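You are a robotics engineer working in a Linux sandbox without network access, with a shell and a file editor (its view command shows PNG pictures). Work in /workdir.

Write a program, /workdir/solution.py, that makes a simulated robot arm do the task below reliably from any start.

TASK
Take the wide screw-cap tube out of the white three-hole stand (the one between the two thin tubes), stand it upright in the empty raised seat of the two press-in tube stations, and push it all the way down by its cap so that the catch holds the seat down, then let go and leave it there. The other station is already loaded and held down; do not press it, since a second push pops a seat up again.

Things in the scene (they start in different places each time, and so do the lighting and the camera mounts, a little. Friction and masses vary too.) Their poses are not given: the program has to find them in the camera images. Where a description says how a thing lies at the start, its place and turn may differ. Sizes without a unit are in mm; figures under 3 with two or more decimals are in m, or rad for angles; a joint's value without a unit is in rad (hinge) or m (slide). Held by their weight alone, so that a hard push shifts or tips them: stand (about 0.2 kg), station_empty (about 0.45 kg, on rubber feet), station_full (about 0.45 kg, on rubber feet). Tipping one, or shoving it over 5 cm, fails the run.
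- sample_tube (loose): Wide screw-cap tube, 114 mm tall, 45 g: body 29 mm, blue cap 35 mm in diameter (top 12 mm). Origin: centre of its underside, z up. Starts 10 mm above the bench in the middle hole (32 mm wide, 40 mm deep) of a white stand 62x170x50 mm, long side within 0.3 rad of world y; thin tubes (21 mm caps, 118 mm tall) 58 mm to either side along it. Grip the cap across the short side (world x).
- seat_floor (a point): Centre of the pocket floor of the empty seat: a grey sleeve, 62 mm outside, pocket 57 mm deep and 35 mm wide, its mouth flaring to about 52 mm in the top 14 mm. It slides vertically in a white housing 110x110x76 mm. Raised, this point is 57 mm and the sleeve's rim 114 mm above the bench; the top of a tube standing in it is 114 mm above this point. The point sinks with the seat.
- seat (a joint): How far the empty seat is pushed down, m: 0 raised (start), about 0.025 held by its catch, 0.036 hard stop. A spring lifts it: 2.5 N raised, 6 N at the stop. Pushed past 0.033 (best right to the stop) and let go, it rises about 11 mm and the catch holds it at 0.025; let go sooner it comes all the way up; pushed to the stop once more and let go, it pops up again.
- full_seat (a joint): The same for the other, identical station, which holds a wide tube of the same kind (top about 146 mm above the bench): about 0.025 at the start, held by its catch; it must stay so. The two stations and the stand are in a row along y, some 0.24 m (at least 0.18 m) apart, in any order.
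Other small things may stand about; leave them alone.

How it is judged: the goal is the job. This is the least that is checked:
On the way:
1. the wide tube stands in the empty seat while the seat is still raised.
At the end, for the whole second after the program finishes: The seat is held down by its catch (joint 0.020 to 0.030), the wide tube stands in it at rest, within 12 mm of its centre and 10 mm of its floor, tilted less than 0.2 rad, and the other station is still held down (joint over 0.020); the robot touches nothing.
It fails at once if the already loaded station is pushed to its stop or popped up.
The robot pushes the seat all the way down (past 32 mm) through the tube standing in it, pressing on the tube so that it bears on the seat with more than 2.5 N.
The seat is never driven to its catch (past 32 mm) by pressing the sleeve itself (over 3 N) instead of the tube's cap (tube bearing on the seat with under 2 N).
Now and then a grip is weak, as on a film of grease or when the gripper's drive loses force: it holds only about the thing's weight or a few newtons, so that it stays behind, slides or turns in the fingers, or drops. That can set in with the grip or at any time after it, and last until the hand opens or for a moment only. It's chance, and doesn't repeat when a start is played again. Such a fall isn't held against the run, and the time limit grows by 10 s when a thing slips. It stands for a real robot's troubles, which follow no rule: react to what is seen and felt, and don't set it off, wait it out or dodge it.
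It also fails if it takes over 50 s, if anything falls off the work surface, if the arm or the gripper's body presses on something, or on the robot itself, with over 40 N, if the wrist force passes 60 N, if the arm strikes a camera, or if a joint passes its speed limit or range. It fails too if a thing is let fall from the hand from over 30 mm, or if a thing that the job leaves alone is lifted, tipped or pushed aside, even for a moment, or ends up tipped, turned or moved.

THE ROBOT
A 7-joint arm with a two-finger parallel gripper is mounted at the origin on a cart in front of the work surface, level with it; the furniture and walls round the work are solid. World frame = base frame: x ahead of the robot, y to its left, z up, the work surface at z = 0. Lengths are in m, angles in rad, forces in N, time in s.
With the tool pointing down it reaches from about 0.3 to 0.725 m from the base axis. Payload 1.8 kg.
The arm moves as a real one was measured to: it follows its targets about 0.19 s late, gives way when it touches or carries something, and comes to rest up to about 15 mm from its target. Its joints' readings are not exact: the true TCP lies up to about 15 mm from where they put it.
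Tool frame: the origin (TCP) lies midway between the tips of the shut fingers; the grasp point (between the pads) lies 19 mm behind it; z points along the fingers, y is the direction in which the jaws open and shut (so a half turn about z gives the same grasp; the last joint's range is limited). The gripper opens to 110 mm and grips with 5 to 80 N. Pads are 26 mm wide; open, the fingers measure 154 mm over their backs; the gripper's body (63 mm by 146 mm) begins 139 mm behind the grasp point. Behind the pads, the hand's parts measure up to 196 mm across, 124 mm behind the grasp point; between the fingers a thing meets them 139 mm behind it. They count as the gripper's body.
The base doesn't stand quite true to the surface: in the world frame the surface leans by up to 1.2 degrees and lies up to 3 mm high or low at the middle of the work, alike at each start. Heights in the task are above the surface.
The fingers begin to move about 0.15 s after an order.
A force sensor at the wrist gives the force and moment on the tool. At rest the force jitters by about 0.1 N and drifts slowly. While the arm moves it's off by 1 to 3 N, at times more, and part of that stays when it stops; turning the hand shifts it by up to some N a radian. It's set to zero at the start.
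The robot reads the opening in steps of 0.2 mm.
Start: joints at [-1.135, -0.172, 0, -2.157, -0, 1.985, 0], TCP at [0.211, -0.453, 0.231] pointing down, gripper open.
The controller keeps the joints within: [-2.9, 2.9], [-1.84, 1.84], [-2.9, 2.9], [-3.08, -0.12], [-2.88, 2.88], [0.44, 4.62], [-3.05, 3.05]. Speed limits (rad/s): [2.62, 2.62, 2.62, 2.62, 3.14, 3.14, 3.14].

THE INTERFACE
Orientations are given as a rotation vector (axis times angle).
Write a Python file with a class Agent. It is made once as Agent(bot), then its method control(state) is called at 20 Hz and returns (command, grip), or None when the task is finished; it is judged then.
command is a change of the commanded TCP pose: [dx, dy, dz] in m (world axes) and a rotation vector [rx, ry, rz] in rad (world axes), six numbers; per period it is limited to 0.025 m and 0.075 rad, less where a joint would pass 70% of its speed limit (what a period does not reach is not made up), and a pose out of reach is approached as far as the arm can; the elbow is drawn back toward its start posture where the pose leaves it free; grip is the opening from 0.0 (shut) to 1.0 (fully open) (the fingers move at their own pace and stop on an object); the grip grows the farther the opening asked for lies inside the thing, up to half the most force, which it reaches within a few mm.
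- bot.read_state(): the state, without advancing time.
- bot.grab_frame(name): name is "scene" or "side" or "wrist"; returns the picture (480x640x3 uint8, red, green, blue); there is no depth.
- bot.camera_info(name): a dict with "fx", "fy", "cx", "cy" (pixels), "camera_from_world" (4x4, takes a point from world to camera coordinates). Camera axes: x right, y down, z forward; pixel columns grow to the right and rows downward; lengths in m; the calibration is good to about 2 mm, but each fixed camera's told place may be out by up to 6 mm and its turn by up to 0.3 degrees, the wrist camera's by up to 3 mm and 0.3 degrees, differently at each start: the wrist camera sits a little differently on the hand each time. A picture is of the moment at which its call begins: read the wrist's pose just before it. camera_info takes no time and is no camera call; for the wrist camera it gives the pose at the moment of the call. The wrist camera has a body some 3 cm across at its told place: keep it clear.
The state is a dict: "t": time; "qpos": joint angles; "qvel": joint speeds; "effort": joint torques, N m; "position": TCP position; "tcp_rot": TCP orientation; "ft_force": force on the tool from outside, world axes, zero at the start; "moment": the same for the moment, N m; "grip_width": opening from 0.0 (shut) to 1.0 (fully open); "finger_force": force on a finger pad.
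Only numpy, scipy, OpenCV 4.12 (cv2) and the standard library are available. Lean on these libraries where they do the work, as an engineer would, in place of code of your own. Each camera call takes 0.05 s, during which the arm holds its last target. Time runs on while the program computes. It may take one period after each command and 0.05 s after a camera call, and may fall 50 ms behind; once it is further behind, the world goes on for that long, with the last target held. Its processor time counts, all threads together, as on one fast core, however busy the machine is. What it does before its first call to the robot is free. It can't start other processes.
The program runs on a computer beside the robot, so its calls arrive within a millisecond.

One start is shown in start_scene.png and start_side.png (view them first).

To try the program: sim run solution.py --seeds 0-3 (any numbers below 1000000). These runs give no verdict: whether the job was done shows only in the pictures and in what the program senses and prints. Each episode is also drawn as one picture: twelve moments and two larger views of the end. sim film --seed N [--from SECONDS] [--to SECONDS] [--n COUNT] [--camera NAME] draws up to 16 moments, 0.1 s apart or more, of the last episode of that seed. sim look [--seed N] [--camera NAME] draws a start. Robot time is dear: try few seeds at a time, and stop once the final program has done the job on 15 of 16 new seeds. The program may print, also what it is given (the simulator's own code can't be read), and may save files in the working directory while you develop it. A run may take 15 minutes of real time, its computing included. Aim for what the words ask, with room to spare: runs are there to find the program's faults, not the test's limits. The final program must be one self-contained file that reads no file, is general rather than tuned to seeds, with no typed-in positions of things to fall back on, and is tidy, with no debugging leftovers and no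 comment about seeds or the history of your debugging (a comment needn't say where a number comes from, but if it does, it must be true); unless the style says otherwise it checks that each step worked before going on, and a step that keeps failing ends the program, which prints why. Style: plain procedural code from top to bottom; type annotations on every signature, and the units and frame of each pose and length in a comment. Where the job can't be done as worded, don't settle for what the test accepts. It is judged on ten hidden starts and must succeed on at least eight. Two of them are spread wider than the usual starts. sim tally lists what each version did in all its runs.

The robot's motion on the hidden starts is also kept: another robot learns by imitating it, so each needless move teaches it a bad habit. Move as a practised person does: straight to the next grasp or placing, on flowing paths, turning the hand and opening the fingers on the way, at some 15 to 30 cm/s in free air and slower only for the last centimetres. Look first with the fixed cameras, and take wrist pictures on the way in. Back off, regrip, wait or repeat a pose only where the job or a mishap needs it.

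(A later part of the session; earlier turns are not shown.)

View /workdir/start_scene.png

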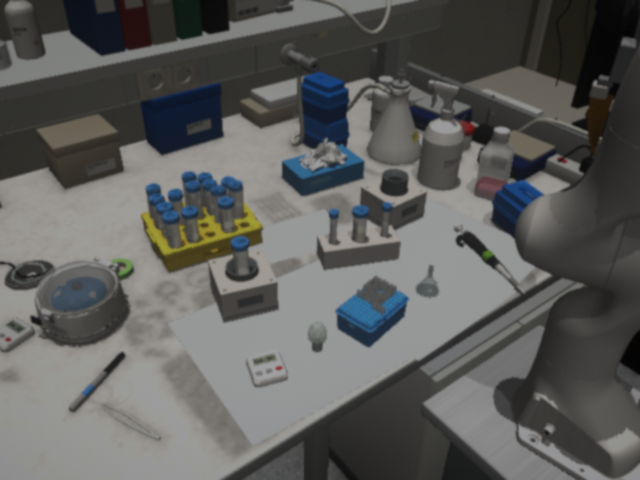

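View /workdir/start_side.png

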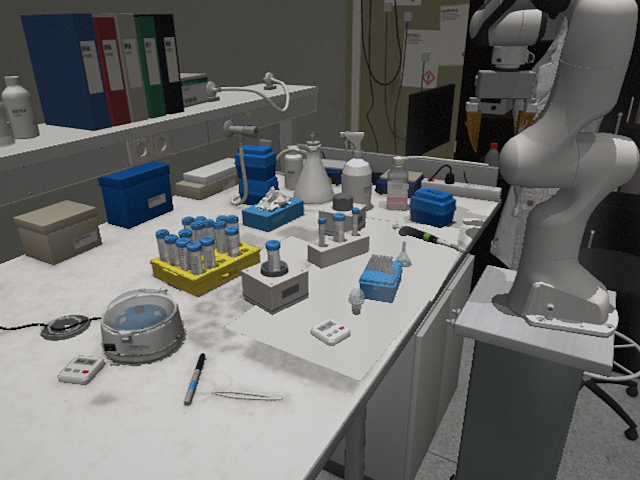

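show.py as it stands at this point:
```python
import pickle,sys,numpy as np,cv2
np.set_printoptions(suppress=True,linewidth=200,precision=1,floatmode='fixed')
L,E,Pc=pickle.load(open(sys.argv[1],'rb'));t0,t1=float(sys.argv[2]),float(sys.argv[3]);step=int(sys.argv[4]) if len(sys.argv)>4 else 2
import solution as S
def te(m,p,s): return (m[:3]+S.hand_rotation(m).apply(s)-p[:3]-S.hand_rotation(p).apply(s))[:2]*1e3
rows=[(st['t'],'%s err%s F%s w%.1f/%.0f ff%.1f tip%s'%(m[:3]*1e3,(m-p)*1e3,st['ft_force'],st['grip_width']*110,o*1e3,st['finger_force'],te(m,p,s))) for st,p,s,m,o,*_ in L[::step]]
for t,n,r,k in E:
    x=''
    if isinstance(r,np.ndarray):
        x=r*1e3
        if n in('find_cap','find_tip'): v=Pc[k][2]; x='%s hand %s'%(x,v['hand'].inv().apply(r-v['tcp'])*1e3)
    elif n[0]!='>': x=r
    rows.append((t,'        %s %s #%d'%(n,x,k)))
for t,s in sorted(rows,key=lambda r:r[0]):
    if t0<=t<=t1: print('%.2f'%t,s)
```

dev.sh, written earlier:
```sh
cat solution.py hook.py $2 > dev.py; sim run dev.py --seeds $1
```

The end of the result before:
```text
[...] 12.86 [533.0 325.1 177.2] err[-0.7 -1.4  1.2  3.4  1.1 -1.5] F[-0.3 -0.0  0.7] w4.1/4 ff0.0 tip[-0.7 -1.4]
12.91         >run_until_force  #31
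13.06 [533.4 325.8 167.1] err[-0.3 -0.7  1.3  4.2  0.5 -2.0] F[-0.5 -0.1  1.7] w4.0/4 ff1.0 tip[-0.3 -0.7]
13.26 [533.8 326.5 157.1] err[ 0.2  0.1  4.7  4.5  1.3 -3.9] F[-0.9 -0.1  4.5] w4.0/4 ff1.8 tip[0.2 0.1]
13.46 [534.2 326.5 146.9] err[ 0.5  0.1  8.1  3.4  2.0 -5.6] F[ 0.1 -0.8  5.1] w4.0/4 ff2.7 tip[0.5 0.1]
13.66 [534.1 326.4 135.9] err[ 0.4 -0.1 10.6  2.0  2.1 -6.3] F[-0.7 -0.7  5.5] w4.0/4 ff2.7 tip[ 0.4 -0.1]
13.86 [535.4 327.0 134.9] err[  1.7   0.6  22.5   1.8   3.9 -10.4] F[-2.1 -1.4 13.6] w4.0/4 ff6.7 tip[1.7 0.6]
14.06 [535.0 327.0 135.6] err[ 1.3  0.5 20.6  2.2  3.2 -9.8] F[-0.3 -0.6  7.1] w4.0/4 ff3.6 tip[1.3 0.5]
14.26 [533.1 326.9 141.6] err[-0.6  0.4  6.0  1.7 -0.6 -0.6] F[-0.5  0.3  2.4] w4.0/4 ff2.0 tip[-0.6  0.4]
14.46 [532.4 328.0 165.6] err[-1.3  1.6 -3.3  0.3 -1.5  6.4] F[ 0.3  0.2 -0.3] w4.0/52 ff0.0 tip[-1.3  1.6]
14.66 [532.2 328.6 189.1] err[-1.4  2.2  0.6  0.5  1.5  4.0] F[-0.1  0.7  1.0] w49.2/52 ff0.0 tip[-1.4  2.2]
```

```bash
cd /workdir && cat > mouth.py <<'E'
import pickle,sys,numpy as np,solution as S
np.set_printoptions(suppress=True,linewidth=200,precision=1,floatmode='fixed')
for f in sys.argv[1:]:
    L,E,Pc=pickle.load(open(f,'rb'))
    sl=[r for t,n,r,k in E if n=='find_sleeve' and r is not None]
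    seat=np.median(sl[-3:],0); print(f,'seat',seat*1e3,'lever',[l for l in L if l[2].any()][-1][2]*1e3); print('  sl',*[(s-seat)*1e3 for s in sl])
    ts=[e[0] for e in E if e[1] in('>slide_in','>let_go')]
    for a,b in zip(ts,ts[1:]):
        R=[(l[3][:3]+S.hand_rotation(l[3]).apply(l[2])-seat,l[1][:3]+S.hand_rotation(l[1]).apply(l[2])-seat,l[0]['ft_force']) for l in L if a-.2<l[0]['t']<b]
        i=next((i for i,r in enumerate(R) if r[0][2]<-.012 and i and r[0][2]<R[i-1][0][2]),None)
        if i: print('   at',R[i][0]*1e3,'plan',R[i][1][:2]*1e3,'F',np.mean([r[2] for r in R[i+1:i+5]],0)-np.mean([r[2] for r in R[max(0,i-5):i-1]],0),'OK' if b==ts[-1] else 'jam','end',R[-1][0]*1e3 if b==ts[-1] else '')
    for t,n,r,k in E:
        if n=='find_cap' and r is not None and t>ts[-1]:
            v=S.View(**Pc[k][2]); low=r[2]-seat[2]<.045
            s=None if low else S.find_sleeve(v,seat,np.array([r,r-.114*S.UP]))
            print('   cap',(r-seat)*1e3,'sleeve',None if s is None else (s-seat)*1e3)
E
sh dev.sh 100,101,103,104,105,106 | python3 summ.py | grep -E "seed|runs/|Stop" | cut -c1-250; python3 mouth.py $(ls -tr runs/*.pkl)
```

```text
seed 100: ran 15.06 s 0.06 s of it while the program computed
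    runs/2988604185.pkl t=13.7 [0.2 reach_upright 4.3 close_fingers 4.6 lift_upright 5.4 carry 6.9 line_up 9.3 insert 9.5 slide_in 10.6 let_go 11.3 latch_seat 11.9 ruf]
seed 101: ran 17.22 s 0.12 s of it while the program computed
    runs/2962562438.pkl t=15.8 [0.2 reach_upright 4.0 close_fingers 4.3 lift_upright 5.1 carry 5.7 line_up 9.8 insert 9.9 slide_in 11.2 slide_in 12.7 let_go 13.4 latch_seat 14.0 ruf]
seed 103: ran 16.46 s 0.16 s of it while the program computed
    runs/2962368145.pkl t=15.0 [0.2 reach_upright 4.3 close_fingers 4.6 lift_upright 5.4 carry 7.0 line_up 10.6 insert 10.8 slide_in 11.9 let_go 12.6 latch_seat 13.2 ruf]
seed 104: ran 13.47 s 0.17 s of it while the program computed
    runs/2940996270.pkl t=12.0 [0.2 reach_upright 4.4 close_fingers 4.7 lift_upright 5.5 carry 6.2 line_up 7.9 insert 8.1 slide_in 8.9 let_go 9.6 latch_seat 10.2 ruf]
seed 105: ran 12.95 s 0.05 s of it while the program computed
    runs/3007193646.pkl t=11.6 [0.2 reach_upright 3.2 close_fingers 3.5 lift_upright 4.2 carry 5.7 line_up 7.5 insert 7.7 slide_in 8.6 let_go 9.2 latch_seat 9.8 ruf]
seed 106: ran 14.02 s 0.07 s of it while the program computed
    runs/2995594661.pkl t=12.7 [0.2 reach_upright 4.5 close_fingers 4.7 lift_upright 5.5 carry 6.9 line_up 8.4 insert 8.6 slide_in 9.6 let_go 10.2 latch_seat 10.8 ruf]
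runs/2882629017.pkl seat [529.9 324.8 111.1] lever [ 2.9  0.5 82.7]
  sl [-0.4 -0.5  1.1] [-0.3 -0.4  1.6] [-0.1 -0.1  0.4] [-0.2  0.0 -0.8] [-0.1  0.2 -1.2] [-0.1  0.2 -1.5] [ 0.0  0.2 -1.6] [-0.1  0.1 -0.9] [ 0.0 -0.1  0.3] [0.2 0.0 0.0]
   at [  2.4  -1.6 -12.7] plan [-0.0  0.1] F [-0.5  0.3  3.0] jam end 
   at [  3.3  -2.4 -13.9] plan [3.5 0.0] F [1.2 0.5 0.8] jam end 
   at [  0.9   1.6 -15.0] plan [0.0 3.5] F [ 0.3  0.4 -0.1] OK end [  0.2   2.9 -57.7]
   cap [ 3.7  1.6 59.4] sleeve [0.2 0.4 0.6]
   cap [ 2.0  2.7 34.1] sleeve None
runs/2940996270.pkl seat [598.9  29.0 112.3] lever [ 2.6 -0.5 77.2]
  sl [-1.8  1.8  3.3] [-1.6  1.2  2.4] [-1.5  0.4  3.9] [-0.4 -0.2  2.3] [-0.3  0.2 -0.5] [-0.1 -0.0  0.5] [-0.1 -0.2  1.0] [-0.2  0.1 -0.2] [ 0.0  0.2 -0.7] [-0.0 -0.1  0.3] [0.0 0.0 0.0] [ 0.1  0.0 -0.6]
   at [ -0.1  -0.4 -15.2] plan [-0.0  0.0] F [-1.0  0.2 -0.2] OK end [ -0.4  -0.3 -57.4]
   cap [ 3.0 -1.0 59.5] sleeve [ 0.1 -0.2  1.3]
   cap [ 0.2 -0.8 35.5] sleeve None
runs/2962368145.pkl seat [ 643.7 -230.3  112.1] lever [ 1.1 -1.1 84.5]
  sl [-1.4  2.0  2.8] [-1.4  1.3  3.1] [-0.4  0.4  0.9] [-0.1  0.1  1.4] [0.1 0.3 0.3] [ 0.0  0.4 -0.4] [-0.0  0.1  0.6] [-0.1  0.1  0.5] [-0.0  0.3 -0.0] [ 0.0  0.1 -0.2] [ 0.0  0.2 -0.7] [0.2 0.2 0.2] [0.1 0.1 0.3] [ 0.1  0.1 -0.1] [-0.0  0.0  0.5] [ 0.1 -0.1  0.7] [-0.0  0.1  0.5] [-0.0  0.0  0.7] [-0.1  0.0  0.6] [ 0.0 -0.1  0.7] [ 0.1  0.1 -0.4] [0.1 0.1 0.1] [ 0.0  0.0 -0.1] [-0.0  0.0  0.0] [ 0.1 -0.0  0.4]
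   at [ -1.3   1.0 -14.5] plan [0.0 0.0] F [ 0.1  0.9 -0.1] OK end [ -1.3   0.6 -56.8]
   cap [ 0.8  0.9 60.1] sleeve [ 0.1 -0.1  0.3]
   cap [ 0.7  0.8 36.4] sleeve None
runs/2962562438.pkl seat [ 679.2 -184.0  110.8] lever [-0.4  0.4 80.5]
  sl [-0.4  1.3  0.5] [-0.3  1.8  2.0] [0.2 0.1 1.3] [0.1 0.5 0.1] [-0.1  0.4 -0.6] [-0.0  0.2  0.3] [-0.1  0.0  0.4] [ 0.0  0.3 -1.7] [-0.1 -0.2  1.6] [-0.0 -0.2  1.8] [-0.1 -0.2  1.5] [-0.1 -0.2  1.5] [-0.1  0.1  0.1] [ 0.0  0.0 -0.1] [ 0.1 -0.0  0.1] [-0.1  0.3 -1.3] [0.0 0.0 0.1] [-0.0 -0.1  0.8] [-0.0  0.1 -0.7] [-0.0  0.0  0.1] [ 0.0 -0.0  0.1] [-0.1  0.2 -1.3] [-0.1  0.1 -0.2] [-0.1 -0.0  0.3] [-0.0 -0.1  0.3] [0.0 0.0 0.0] [ 0.0  0.1 -0.5]
   at [  2.4  -0.9 -14.7] plan [0.0 0.0] F [-0.2  0.2  3.1] jam end 
   at [  2.2   3.4 -15.8] plan [3.5 0.0] F [ 0.3  0.6 -0.7] OK end [  2.8   1.6 -57.0]
   cap [ 3.6  0.5 59.9] sleeve [ 0.2 -0.4  2.8]
   cap [ 2.5 -0.1 36.3] sleeve None
runs/2988604185.pkl seat [ 656.8 -233.6  112.7] lever [ 0.0  0.8 81.6]
  sl [-0.1 -3.4 -4.8] [ 0.8 -4.2 -2.6] [ 0.3 -1.6 -5.8] [ 0.2 -1.2 -0.3] [-0.1  0.0  0.5] [0.0 0.5 0.3] [-0.2  0.2 -0.5] [-0.3 -0.0 -0.2] [-0.2 -0.0 -0.7] [-0.2 -0.1 -0.7] [-0.0  0.2 -0.5] [ 0.1  0.1 -0.3] [ 0.0  0.2 -0.0] [ 0.0  0.1 -0.1] [-0.0  0.0  0.2] [ 0.0 -0.0  0.0]
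   at [ -0.8  -0.7 -12.9] plan [0.0 0.0] F [-0.5  0.4  0.2] OK end [ -1.2   0.6 -56.6]
   cap [ 0.7  2.0 58.4] sleeve [0.2 0.0 2.5]
   cap [ 1.0  0.4 36.2] sleeve None
runs/2995594661.pkl seat [ 562.2 -201.1  113.1] lever [-1.5 -0.8 83.2]
  sl [-0.4  1.5 -0.5] [-0.4  0.9 -4.8] [-0.3  1.3 -7.2] [-0.0  0.1  1.4] [0.1 0.2 0.7] [0.2 0.3 0.2] [ 0.0 -0.0  0.6] [-0.1  0.3 -1.0] [-0.0  0.1 -0.0] [0.0 0.0 0.4] [ 0.0 -0.0  0.0]
   at [  0.9  -0.1 -12.4] plan [-0.0  0.1] F [0.1 0.4 1.0] OK end [ -0.3  -0.1 -56.2]
   cap [ 0.6  1.1 60.1] sleeve [-0.1 -0.4  2.1]
   cap [-0.5  0.3 36.1] sleeve None
runs/3007193646.pkl seat [553.7 186.6 109.5] lever [ 1.4  0.8 83.0]
  sl [-1.5  0.3  2.8] [-0.1 -0.1  3.0] [ 0.1 -0.4  2.6] [ 0.2 -0.3  1.1] [ 0.1 -0.3  1.1] [ 0.0 -0.1  0.5] [-0.0 -0.2  1.1] [-0.0  0.0 -0.1] [0.1 0.0 0.3] [ 0.0 -0.1  0.0]
   at [  0.2  -0.5 -14.7] plan [-0.0 -0.0] F [ 0.4  0.0 -0.3] OK end [ -0.4  -0.4 -56.5]
   cap [ 1.0  1.0 60.1] sleeve [ 0.1 -0.3  3.1]
   cap [ 0.9  0.6 35.1] sleeve None
```

```bash
cd /workdir && for a in "2962562438 5.7 10.4" "2962368145 7 11.2" "2988604185 6.9 9.8"; do set -- $a; echo $1; python3 show.py runs/$1.pkl $2 $3 2 | grep -v find_ | sed 's/w30.*tip/tip/' | cut -c1-150; done; cat tunable.py | head -40; cat plant.py | head -80; cat tune.py
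```

```text
2962562438
5.81 [660.3 -68.4 263.8] err[-3.5 10.0 12.1 15.7 -4.0 -2.6] F[ 0.4  2.2 -0.4] w29.7/12 ff20.9 tip[-3.3  9.7]
5.96 [ 668.5 -110.2  256.5] err[-3.2  8.0  5.9 15.1 -3.1  1.9] F[-4.4 -1.2  0.4] w29.7/12 ff20.9 tip[-3.3  7.7]
6.11 [ 675.2 -155.1  250.1] err[-0.1  2.6  0.3 12.0 -2.1  3.6] F[-2.1 -0.9  1.0] w29.7/12 ff20.9 tip[-0.4  2.4]
6.26 [ 679.4 -187.2  246.5] err[ 0.6 -7.9 -2.7  5.0 -1.1  3.1] F[-0.7  0.4 -0.4] w29.7/12 ff20.9 tip[ 0.3 -8.0]
6.41 [ 681.2 -195.5  245.1] err[  1.8 -12.3  -3.9   1.0  -3.0   1.3] F[ 0.5 -0.4 -0.1] w29.7/12 ff20.9 tip[  1.7 -12.5]
6.56 [ 682.4 -191.2  245.4] err[ 3.1 -7.8 -1.2  4.6 -3.2  0.9] F[ 0.4 -0.2 -0.1] w29.7/12 ff20.9 tip[ 3.1 -8.1]
6.71 [ 684.6 -186.5  242.5] err[ 5.0 -2.5  3.6  6.7 -3.5 -0.8] F[0.3 1.4 1.1] w29.7/12 ff20.9 tip[ 5.1 -2.8]
6.86 [ 685.8 -184.7  232.5] err[ 6.2 -0.6  4.8  6.8 -3.6 -1.4] F[-0.6  0.7  1.0] w29.7/12 ff20.9 tip[ 6.3 -0.9]
7.01 [ 685.3 -185.8  218.8] err[ 5.8 -1.7  2.6  5.1 -4.2  0.1] F[-0.7  1.4 -0.4] w29.7/12 ff20.9 tip[ 5.8 -2.1]
7.16 [ 684.3 -187.5  205.4] err[ 4.8 -3.3  0.3  3.0 -5.4  1.7] F[-1.5 -0.3 -0.4] w29.7/12 ff20.9 tip[ 4.6 -3.8]
7.31 [ 683.4 -188.1  195.8] err[ 3.8 -3.9 -1.8  2.2 -5.9  2.6] F[-0.9  0.7 -0.6] w29.7/12 ff20.9 tip[ 3.6 -4.4]
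7.46 [ 681.5 -187.5  192.0] err[ 2.0 -3.1 -3.6  2.6 -5.3  6.6] F[-0.6  0.3 -1.5] w29.7/12 ff20.9 tip[ 1.5 -3.5]
7.61 [ 680.5 -186.6  193.0] err[ 1.0 -2.0 -2.5  3.0 -5.9  7.0] F[-0.5  0.5 -0.2] w29.7/12 ff20.9 tip[ 0.4 -2.5]
7.76 [ 680.7 -186.0  195.5] err[ 1.2 -1.3 -0.1  3.4 -7.4  4.4] F[ 0.1  0.1 -0.5] w29.7/12 ff20.9 tip[ 0.8 -1.9]
7.91 [ 681.0 -185.9  196.8] err[ 1.5 -1.2  1.3  3.3 -8.5  2.7] F[0.2 0.4 0.1] w29.7/12 ff20.9 tip[ 1.2 -1.9]
8.06 [ 680.7 -186.0  196.6] err[ 1.1 -1.4  1.1  3.2 -8.9  3.3] F[ 0.1  0.5 -0.1] w29.7/12 ff20.9 tip[ 0.9 -2.1]
8.21 [ 679.3 -185.7  195.6] err[-0.3 -1.2  0.0  3.0 -8.6  6.3] F[-0.2 -0.0  0.1] w29.7/12 ff20.9 tip[-0.8 -1.9]
8.36 [ 678.9 -185.6  195.2] err[-0.7 -1.2 -0.4  2.8 -8.8  7.3] F[ 0.4  0.2 -0.3] w29.7/12 ff20.9 tip[-1.3 -1.9]
8.51 [ 678.9 -185.7  195.2] err[-0.7 -1.2 -0.4  2.6 -9.3  7.4] F[ 0.2  0.2 -0.4] w29.7/12 ff20.9 tip[-1.3 -2.0]
8.66 [ 678.8 -185.8  195.1] err[-0.8 -1.4 -0.4  2.5 -9.6  7.6] F[ 0.3  0.1 -0.4] w29.7/12 ff20.9 tip[-1.4 -2.2]
8.81 [ 678.8 -185.8  195.1] err[-0.8 -1.4 -0.4  2.4 -9.9  7.7] F[ 0.1  0.1 -0.2] w29.7/12 ff20.9 tip[-1.4 -2.2]
8.96 [ 678.8 -185.7  195.1] err[ -0.7  -1.3  -0.4   2.4 -10.2   7.8] F[ 0.2  0.2 -0.3] w29.7/12 ff20.9 tip[-1.4 -2.1]
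9.11 [ 678.9 -185.7  195.2] err[ -0.7  -1.2  -0.4   2.3 -10.5   7.7] F[ 0.2  0.3 -0.1] w29.7/12 ff20.9 tip[-1.3 -2.1]
9.26 [ 678.9 -185.7  195.1] err[ -0.7  -1.2  -0.4   2.2 -10.7   7.9] F[ 0.1  0.2 -0.2] w29.7/12 ff20.9 tip[-1.3 -2.1]
9.41 [ 678.9 -185.5  195.1] err[ -0.7  -1.1  -0.4   1.9 -10.3   7.8] F[ 0.0  0.3 -0.3] w29.7/12 ff20.9 tip[-1.3 -1.9]
9.56 [ 679.0 -185.1  195.2] err[-0.5 -0.7 -0.4  1.7 -9.3  7.5] F[-0.0  0.5 -0.4] w29.7/12 ff20.9 tip[-1.1 -1.4]
9.71 [ 679.1 -184.7  195.1] err[-0.4 -0.4 -0.4  1.3 -8.4  7.3] F[ 0.2  0.5 -0.2] w29.7/12 ff20.9 tip[-1.0 -1.1]
9.76         >insert  #43
9.86 [ 679.2 -184.6  195.2] err[-0.3 -0.2 -0.3  0.9 -7.6  7.0] F[-0.3  0.4 -0.1] w29.7/12 ff20.9 tip[-0.9 -0.8]
9.91         >slide_in  #43
9.96 [ 681.5 -185.1  194.3] err[ 2.0 -0.6 -0.2  0.6 -8.9  0.1] F[0.6 0.4 0.5] w29.7/12 ff20.9 tip[ 2.0 -1.3]
10.06 [ 682.7 -185.2  191.2] err[ 3.2 -0.8 -0.2  0.4 -9.3 -4.2] F[-0.2  0.0  0.1] w29.7/12 ff20.9 tip[ 3.5 -1.5]
10.16 [ 682.6 -185.1  186.2] err[ 3.1 -0.7  0.2  0.1 -8.9 -5.3] F[-0.2  0.0 -0.3] w29.7/12 ff20.9 tip[ 3.5 -1.4]
10.26 [ 681.9 -184.8  179.8] err[ 2.3 -0.5  0.7 -0.3 -8.3 -5.0] F[ 1.0  0.6 -0.7] w29.7/12 ff20.9 tip[ 2.7 -1.1]
10.36 [ 681.5 -184.5  173.8] err[ 1.9 -0.2  1.8 -0.8 -7.5 -5.9] F[-0.0  0.3  2.2] w29.7/12 ff20.9 tip[ 2.4 -0.8]
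2962368145
7.12 [ 604.1 -127.7  252.2] err[ 1.1  1.1  1.0  6.5 -4.3 -4.3] F[-0.6  0.4  0.9] tip[1.5 0.7]
7.27 [ 616.7 -163.5  252.6] err[ 0.7  3.4  1.7  4.5 -1.6 -3.1] F[ 0.1 -0.2 -0.8] tip[1.0 3.2]
7.42 [ 630.9 -198.6  252.3] err[ 0.6 -1.3  1.7  1.5  2.9 -4.6] F[ 1.0 -1.4 -0.4] tip[ 1.0 -1.0]
7.57 [ 641.3 -224.8  249.3] err[ 2.4 -4.0 -1.1  0.6  4.4 -4.5] F[ 0.3 -2.2 -0.1] tip[ 2.8 -3.6]
7.72 [ 645.8 -235.3  245.2] err[ 4.6 -7.5 -5.1 -2.5  4.9 -5.0] F[ 0.1 -1.6 -1.7] tip[ 5.0 -7.1]
7.87 [ 646.1 -235.0  244.2] err[ 4.0 -6.4 -3.9 -1.7  5.6 -4.0] F[ 0.1 -0.3 -0.3] tip[ 4.3 -5.9]
8.02 [ 646.6 -234.0  243.2] err[ 4.2 -5.1  2.4 -0.0  5.6 -4.6] F[-0.1 -0.6  0.1] tip[ 4.6 -4.6]
8.17 [ 647.7 -232.6  236.3] err[ 5.2 -3.7  6.0  2.2  5.3 -6.1] F[-0.6 -0.8 -0.1] tip[ 5.7 -3.2]
8.32 [ 647.6 -231.3  224.4] err[ 4.9 -2.4  4.9  3.5  6.0 -5.2] F[-0.7 -0.4 -0.8] tip[ 5.4 -1.9]
8.47 [ 646.5 -230.7  211.9] err[ 3.9 -1.7  2.8  3.4  6.5 -3.7] F[-0.5 -0.4  0.1] tip[ 4.2 -1.1]
8.62 [ 645.3 -230.5  202.6] err[ 2.8 -1.4  0.5  2.9  6.9 -2.5] F[-0.7 -0.3 -1.2] tip[ 3.0 -0.8]
8.77 [ 644.8 -230.2  198.5] err[ 2.3 -1.2 -1.6  2.9  7.1 -2.0] F[-0.2  0.1 -0.9] tip[ 2.4 -0.6]
8.92 [ 645.1 -229.9  198.0] err[ 2.5 -1.0 -2.1  3.4  7.1 -2.6] F[-0.2  0.2 -0.5] tip[ 2.7 -0.4]
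9.07 [ 645.3 -229.7  198.0] err[ 2.7 -0.7 -2.1  3.8  7.2 -3.1] F[ 0.2 -0.0 -0.3] tip[ 3.0 -0.1]
9.22 [ 645.4 -229.6  198.1] err[ 2.8 -0.6 -2.0  4.0  7.2 -3.2] F[ 0.1 -0.0 -0.5] tip[3.0 0.0]
9.37 [ 645.4 -229.6  198.4] err[ 2.8 -0.6 -1.8  4.2  6.7 -3.4] F[-0.0  0.1 -0.7] tip[ 3.1 -0.0]
9.52 [ 645.3 -230.2  198.9] err[ 2.7 -1.1 -1.2  5.2  4.3 -3.4] F[-0.2 -0.3 -0.9] tip[ 2.9 -0.8]
9.67 [ 644.9 -231.0  199.4] err[ 2.3 -1.8 -0.7  6.7  1.1 -2.7] F[-0.2  0.1 -0.9] tip[ 2.5 -1.7]
9.82 [ 644.1 -231.9  199.6] err[ 1.5 -2.8 -0.5  8.6 -3.0 -0.9] F[-0.5 -0.3 -0.1] tip[ 1.6 -3.0]
9.97 [ 643.3 -232.4  199.7] err[ 0.7 -3.3 -0.4  9.6 -5.5  0.5] F[-0.3 -0.4 -0.2] tip[ 0.7 -3.7]
10.12 [ 642.9 -232.1  199.8] err[ 0.4 -2.9 -0.3  3.7 -6.0  1.0] F[-0.2 -0.1 -0.7] tip[ 0.3 -3.4]
10.27 [ 642.8 -231.3  199.9] err[ 0.3 -2.2 -0.2 -2.0 -5.8  1.1] F[-0.4 -0.2 -0.2] tip[ 0.2 -2.7]
10.42 [ 642.9 -230.6  199.9] err[ 0.3 -1.4 -0.2 -3.6 -5.3  1.1] F[-0.3 -0.1 -0.7] tip[ 0.2 -1.9]
10.57 [ 643.1 -230.0  199.9] err[ 0.5 -0.9 -0.2 -3.6 -4.9  1.0] F[-0.2  0.1 -0.6] tip[ 0.4 -1.3]
10.62         >insert  #44
10.72 [ 643.1 -229.5  199.7] err[ 0.4 -0.4 -0.4 -3.5 -4.5  1.4] F[-0.2 -0.1 -0.6] tip[ 0.3 -0.8]
10.77         >slide_in  #44
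10.82 [ 642.9 -229.2  198.6] err[ 0.2 -0.1 -0.5 -3.4 -4.2  1.9] F[-0.9 -0.2 -0.6] tip[ 0.1 -0.4]
10.92 [ 642.7 -229.0  196.0] err[ 0.1  0.2 -0.0 -3.4 -4.1  1.8] F[-0.3 -0.5 -0.3] tip[-0.1 -0.1]
11.02 [ 642.3 -228.5  191.4] err[-0.3  0.7  0.8 -3.3 -4.0  1.6] F[-0.0 -0.4 -0.1] tip[-0.4  0.3]
11.12 [ 641.7 -228.1  185.4] err[-0.9  1.1  1.7 -3.3 -3.8  1.5] F[ 0.3 -0.4 -0.3] tip[-1.0  0.8]
2988604185
6.96 [ 630.4 -126.6  251.5] err[ 1.8 -0.8  1.5  2.2  0.6 -3.0] F[ 0.1 -1.3  0.6] tip[ 2.1 -0.8]
7.11 [ 639.7 -164.1  251.0] err[ 1.3  1.0  1.6  2.1  2.4 -3.2] F[ 0.4 -0.5 -0.5] tip[1.6 1.2]
7.26 [ 649.2 -201.5  250.5] err[ 1.3  2.2  1.6  2.4  2.8 -4.0] F[ 0.3 -2.3 -0.3] tip[1.7 2.4]
7.41 [ 656.5 -232.3  248.3] err[ 1.6 -2.9 -0.3  0.9  3.2 -4.9] F[-0.7 -0.6 -1.5] tip[ 2.0 -2.6]
7.56 [ 661.1 -245.5  245.2] err[ 3.5 -8.4 -3.3 -1.6  3.3 -6.8] F[ 0.5 -0.8 -0.2] tip[ 4.0 -8.2]
7.71 [ 661.6 -244.2  244.7] err[ 3.8 -6.9 -2.6  0.4  3.4 -6.4] F[-0.3  0.2 -0.4] tip[ 4.3 -6.7]
7.86 [ 663.3 -240.3  243.1] err[ 5.5 -4.2  2.0  4.7  3.2 -6.9] F[ 0.1 -0.4 -0.0] tip[ 6.1 -3.9]
8.01 [ 664.9 -237.4  234.3] err[ 7.1 -2.4  4.5  5.8  3.0 -7.3] F[0.2 0.4 0.5] tip[ 7.7 -2.2]
8.16 [ 664.8 -236.1  220.4] err[ 7.2 -2.1  2.6  4.7  3.5 -5.6] F[-0.4  0.2  0.3] tip[ 7.6 -1.8]
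8.31 [ 663.8 -235.9  205.9] err[ 6.2 -2.5  0.2  3.5  3.1 -3.3] F[ 1.1 -0.3 -0.4] tip[ 6.5 -2.3]
8.46 [ 662.5 -236.2  194.4] err[ 5.0 -2.8 -1.7  2.9  2.3 -1.6] F[ 0.4 -0.4 -1.0] tip[ 5.2 -2.6]
8.61 [ 661.3 -236.2  188.4] err[ 3.9 -2.7 -3.8  2.9  1.8 -0.3] F[-0.4  0.2 -1.0] tip[ 4.0 -2.6]
8.76 [ 660.1 -235.9  188.4] err[ 2.8 -2.3 -3.5  2.0  1.4 -0.4] F[ 0.5  0.0 -0.7] tip[ 2.8 -2.2]
8.91 [ 659.3 -235.5  190.7] err[ 1.9 -2.0 -1.2  1.3  0.6 -2.0] F[ 0.0 -0.0  0.1] tip[ 2.1 -1.9]
9.06 [ 658.7 -235.1  192.4] err[ 1.3 -1.6  0.5  1.0  0.0 -3.2] F[-0.4  0.4  0.1] tip[ 1.5 -1.6]
9.21 [ 658.2 -234.6  192.6] err[ 0.6 -1.2  0.7  0.8 -0.0 -2.6] F[-0.1  0.0  0.1] tip[ 0.8 -1.2]
9.31         >insert  #35
9.36 [ 657.8 -234.4  192.0] err[ 0.2 -1.0  0.2  0.6 -0.0 -1.6] F[-0.1  0.3 -0.1] tip[ 0.3 -1.0]
9.46 [ 657.6 -234.4  191.5] err[ 0.0 -1.0 -0.1  0.3 -0.1 -1.3] F[-0.0  0.3  0.5] tip[ 0.2 -1.0]
9.46         >slide_in  #35
9.56 [ 657.5 -234.4  189.8] err[-0.0 -1.0 -0.0  0.0 -0.4 -1.5] F[ 0.3  0.1 -0.5] tip[ 0.1 -1.0]
9.66 [ 657.3 -234.3  186.4] err[-0.3 -0.9  0.4 -0.3 -0.7 -1.6] F[-0.4 -0.3 -0.3] tip[-0.2 -0.9]
9.76 [ 656.6 -234.2  181.4] err[-0.9 -0.7  1.1 -0.7 -0.9 -1.3] F[-0.5  0.2 -0.4] tip[-0.8 -0.7]
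"""Move the wide tube from its stand into the empty press-in station and latch the seat.

Lengths are in m, angles in rad, forces in N and times in s. Positions are in the world
frame unless a comment says otherwise. A pose is [x, y, z, yaw, swing, roll]: the TCP's
world position, then intrinsic turns about z, the jaw axis (x) and y, away from DOWN.
A tube or sleeve is located by the centre of its top.
"""
from collections.abc import Generator
from dataclasses import dataclass, field
from typing import Any

import cv2
import numpy as np
from scipy.optimize import least_squares
from scipy.spatial.transform import Rotation

cv2.setNumThreads(1)

Array = np.ndarray
Command = tuple[Array, float]
Steps = Generator[Command, None, Any]

# Sizes of the things, m.
TUBE_LENGTH = 0.114
TUBE_RADIUS = 0.0145
CAP_HEIGHT = 0.012
CAP_OUTLINE = 0.0167      # radius of the rounded cap as the wrist camera sees it
SLEEVE_OUTLINE = 0.0315   # the same for the sleeve
POCKET_DEPTH = 0.057
THIN_TUBE_SPACING = 0.058
LATCHED_TRAVEL = 0.025
CATCH_TRAVEL = 0.033

# Heights above the bench, m.
STAND_CAP_TOP = 0.124
THIN_CAP_TOP = 0.118
LOADED_CAP_TOP = 0.146
HOUSING_TOP = 0.076
RIM_TOP = 0.114

import pickle,glob,numpy as np
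from scipy.spatial.transform import Rotation as R
from scipy.optimize import least_squares
import solution as S
np.set_printoptions(suppress=True,linewidth=200,precision=3)
DH=[(0,.333,0),(0,0,-1),(0,.316,1),(.0825,0,1),(-.0825,.384,-1),(0,0,1),(.088,0,1)]
MS=[4.97,.647,3.23,3.59,1.23,1.67,2.2];COM=np.array([(0,0,-.04),(0,-.029,0),(.027,.039,-.066),(-.053,.104,.027),(-.012,.041,-.038),(.06,-.014,-.01),(0,0,.14)]);IN=[.02,.01,.025,.025,.025,.004,.012]
def fk(q):
    T=np.eye(4);Ts=[]
    for (a,d,al),t in zip(DH,q):
        ca,sa=np.cos(al*np.pi/2),np.sin(al*np.pi/2);c,s=np.cos(t),np.sin(t)
        T=T@np.array([[c,-s,0,a],[s*ca,c*ca,-sa,-d*sa],[s*sa,c*sa,ca,d*ca],[0,0,0,1]]);Ts.append(T)
    return np.array(Ts)
def J_at(Ts,p,n=7):
    J=np.vstack([np.cross(Ts[:,:3,2],p-Ts[:,:3,3]).T,Ts[:,:3,2].T]);J[:,n:]=0;return J
def pt(T,z): return T[:3,3]+z*T[:3,2]
def mats(q):
    Ts=fk(q);M=np.zeros((7,7))
    for i in range(7):
        J=J_at(Ts,Ts[i,:3,3]+Ts[i,:3,:3]@COM[i],i+1);M+=MS[i]*J[:3].T@J[:3]+IN[i]*J[3:].T@J[3:]
    return M,J_at(Ts,pt(Ts[6],.107)),J_at(Ts,pt(Ts[6],.3483))
s0=pickle.load(open(sorted(glob.glob('data/g*'))[0],'rb'))['st'];OFF=R.from_matrix(fk(s0['qpos'])[6,:3,:3]).inv()*R.from_rotvec(s0['tcp_rot'])
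def ik(q,p,r,n=4):
    for _ in range(n):
        Ts=fk(q);x=pt(Ts[6],.3483);q=q+np.linalg.pinv(J_at(Ts,x))@np.r_[p-x,(r*(R.from_matrix(Ts[6,:3,:3])*OFF).inv()).as_rotvec()]
    return q
DT=.01
def prep(sts,cm):
    t=np.array([s['t'] for s in sts]);q=np.array([s['qpos'] for s in sts]);tc=np.r_[t[1:]-.05,t[-1]]
    qa=np.array([np.interp(tc+.25,t,c) for c in q.T]).T
    qd=np.array([ik(a,*c) for a,c in zip(qa,cm)])
    tt=np.c_[tc,tc+.0499].ravel();cc=np.stack([np.vstack([q[:1],qd[:-1]]),qd],1).reshape(-1,7)
    m=[mats(a) for a in q];return t,q,tt,cc,m
def unpack(P):
    E=np.exp(P);return E[:,:7],E[:,7:14],E[:,14],E[:,15],E[:,16],E[:,17],E[:,18:25],E[:,25],P[:,26]*.1,P[:,27],E[:,28]
def KD(P,Jf):
    Kq,Dq,kx,kr,dx,dr,f,arm,dl,pay,eps=unpack(P);A=Jf[:3].T@Jf[:3];B=Jf[3:].T@Jf[3:];I=np.eye(7)
    return Kq[:,:,None]*I+kx[:,None,None]*A+kr[:,None,None]*B,Dq[:,:,None]*I+dx[:,None,None]*A+dr[:,None,None]*B
def step(P,x,v,u,M,Jf,K,D):
    Kq,Dq,kx,kr,dx,dr,f,arm,dl,pay,eps=unpack(P);I=np.eye(7);Mm=M+arm[:,None,None]*I
    rhs=(Mm@v[...,None])[...,0]+DT*((K@(u-x)[...,None])[...,0]-pay[:,None]*Jf[2]);A=Mm+DT*D
    for _ in range(3):
        v=np.linalg.solve(A+DT*(f/np.sqrt(v*v+eps[:,None]**2))[:,:,None]*I,rhs[...,None])[...,0]
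    return x+DT*v,v
def sim(P,run):
    t,q,tt,cc,m=run;n=len(P);x=np.tile(q[0],(n,1));v=0*x;out=[0*np.zeros((n,6))];dl=unpack(P)[8]
    for i in range(len(t)-1):
        M,Jf,J=m[i];K,D=KD(P,Jf)
        for T in np.arange(t[i],t[i+1]-1e-6,DT):
            u=np.array([np.interp(T-dl,tt,c) for c in cc.T]).T;x,v=step(P,x,v,u,M,Jf,K,D)
        out.append((x-q[i+1])@m[i+1][2].T)
    return np.stack(out,1)*np.array([1,1,1,.3,.3,.3])*1e3
P0=np.r_[np.log([40,30,50,25,35,25,10,4,6,5,5,3,2,1,750,15,37,2,.5,.8,.5,.8,.5,.5,.3,.1]),.6,2,np.log(.005)]
def loadruns():
    runs=[]
    for f in sorted(glob.glob('data/p*.pkl')):
        log=pickle.load(open(f,'rb'))[0];runs.append(prep([l[0] for l in log],[(l[1],R.from_rotvec(l[2])) for l in log]))
    L=pickle.load(open('runs/9754463559.pkl','rb'))[0];L=[l for l in L if l[0]['t']<8.6]
    runs.append(prep([l[0] for l in L],[(l[2][:3],S.hand_rotation(l[2])) for l in L]));return runs
if __name__=='__main__':
    runs=loadruns()
    def RES(P): return np.hstack([sim(P,r).reshape(len(P),-1) for r in runs]+[(P-P0)*2])
    def jac(p): r=RES(np.vstack([p,p+.02*np.eye(len(p))]));return ((r[1:]-r[0])/.02).T
    print(np.std(RES(P0[None])))
    r=least_squares(lambda p:RES(p[None])[0],P0,jac,loss='soft_l1',max_nfev=25);np.save('data/P.npy',r.x)
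    print(np.std(r.fun));print(*unpack(r.x[None]),sep='\n')
    for k in runs: print(sim(r.x[None],k)[0].std(0))
from plant import *
import sys
from multiprocessing import Pool
PF=np.load('data/P.npy')
class Bot:
    def __init__(s,seed):
        rg=np.random.default_rng(seed);s.P=PF[None].copy();s.P[0,18:25]+=rg.normal(0,.15,7)
        s.q0=s0['qpos'];s.x=s.q0[None].copy();s.v=0*s.x;s.t=0;s.qd=s.q0.copy();s.p=s0['position'].copy();s.r=R.from_rotvec(s0['tcp_rot']);s.h=[(-1,s.qd),(0,s.qd)];s.log=[]
    def read_state(s):
        T=fk(s.x[0])[6];return dict(t=s.t,qpos=s.x[0],position=pt(T,.3483),tcp_rot=(R.from_matrix(T[:3,:3])*OFF).as_rotvec())
    def go(s,c=None):
        if c is not None:
            s.p=s.p+c[:3];s.r=R.from_rotvec(c[3:])*s.r;J=mats(s.qd)[2];s.qd=ik(s.qd+.02*(np.eye(7)-np.linalg.pinv(J)@J)@(s.q0-s.qd),s.p,s.r,2)
        s.h=s.h[-4:]+[(s.t+.05,s.qd)];M,Jf,J=mats(s.x[0]);K,D=KD(s.P,Jf);tt=[a for a,b in s.h];cc=np.array([b for a,b in s.h])
        for k in range(5): s.x,s.v=step(s.P,s.x,s.v,np.array([[np.interp(s.t+k*DT-.058,tt,c) for c in cc.T]]),M,Jf,K,D)
        s.t+=.05
def episode(a):
    seed,Q=a;S.Q[:]=Q;rg=np.random.default_rng(seed);b=Bot(seed);arm=S.Agent(b).arm;UP=S.UP
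    ys=rg.permutation([-.18,.06,.3])+rg.uniform(-.04,.04,3);cap=np.r_[rg.uniform(.45,.63),ys[0],.124];seat=np.r_[rg.uniform(.45,.63),ys[1],.114];yaw=rg.uniform(-.4,.4);log=[]
    def run(T,every=0,tag=''):
        e=b.t+T;k=0
        while b.t<e-1e-6:
            k+=1
            if every and k%every==0:b.go()
            b.go(next(S.tick(arm))[0]);arm.state=b.read_state();m=S.read_pose(arm.state);p=S.planned(arm,b.t-S.ARM_LAG)
            log.append((tag,b.t,m[2],m[:3]+S.hand_rotation(m).apply(arm.lever)-p[:3]-S.hand_rotation(p).apply(arm.lever),(m-p)[3:]))
    ch=np.r_[cap[:2],.23,yaw,0,0]-S.planned(arm);T=S.travel_time(ch);S.stroke(arm,ch,T);S.stroke(arm,-.135*UP,1.6,T-.5)
    run(T-.45);run(.2,2);S.stroke(arm,np.r_[rg.normal(0,.01,2),0],.4);run(1.1,2);run(.3);arm.touching=True;run(.3,0,'grasp');arm.touching=False
    arm.lever=.087*UP;S.stroke(arm,.045*UP,.8);S.stroke(arm,.111*UP,.85,.4);ch=np.r_[seat[:2]-cap[:2],0,-yaw,0,0];T=S.travel_time(ch);S.stroke(arm,ch,T,.85)
    run(.85,4,'lift');run(T-.45,4);run(.1,2);S.stroke(arm,np.r_[rg.normal(0,.01,2),0],.3);run(.15,2);S.stroke(arm,-.107*UP,2.0);run(1.0,2);run(.5,0,'ins');run(.65,0,'in2')
    arm.lever=0*UP;S.stroke(arm,.038*UP,.55);run(.75,0,'rise');S.stroke(arm,-.02*UP,.7);run(.5);run(.2,0,'press')
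    out=[np.sqrt(np.mean([(l[3][:2]**2).sum() for l in log if l[0]==g]))*1e3 for g in('grasp','lift','ins','in2','rise','press')]
    return out+[np.sqrt(np.mean([l[3][2]**2 for l in log if l[0] in('grasp','in2')]))*1e3,np.mean([np.linalg.norm(l[4][1:]) for l in log if l[0] in('grasp',)])*100]
if __name__=='__main__':
    W=np.array([1.5,1,3,1,.5,.7,.5,1])
    with Pool(4) as p:
        def ev(Q): return np.sqrt((np.array(p.map(episode,[(k,list(Q)) for k in range(8)]))**2).mean(0))
        Q=np.array(S.Q);print(ev([0,0,.003,0,0,.14,.1,.1,.1,0]));r=ev(Q);best=r@W;print(r)
        st=np.array([.03,.3,.0015,.12,.25,.015,.05,.05,.04,.04]);lo=np.array([-.1,0,.0005,0,0,0,.02,.02,0,0])
        for it in range(4):
            for i in range(10):
                for sg in (1,-1):
                    q=Q.copy();q[i]=max(lo[i],q[i]+sg*st[i])
                    if q[i]==Q[i]:continue
                    r_=ev(q)
                    if r_@W<best: best=r_@W;Q=q;r=r_;break
            print(Q.round(4).tolist(),r,best,flush=True)
```

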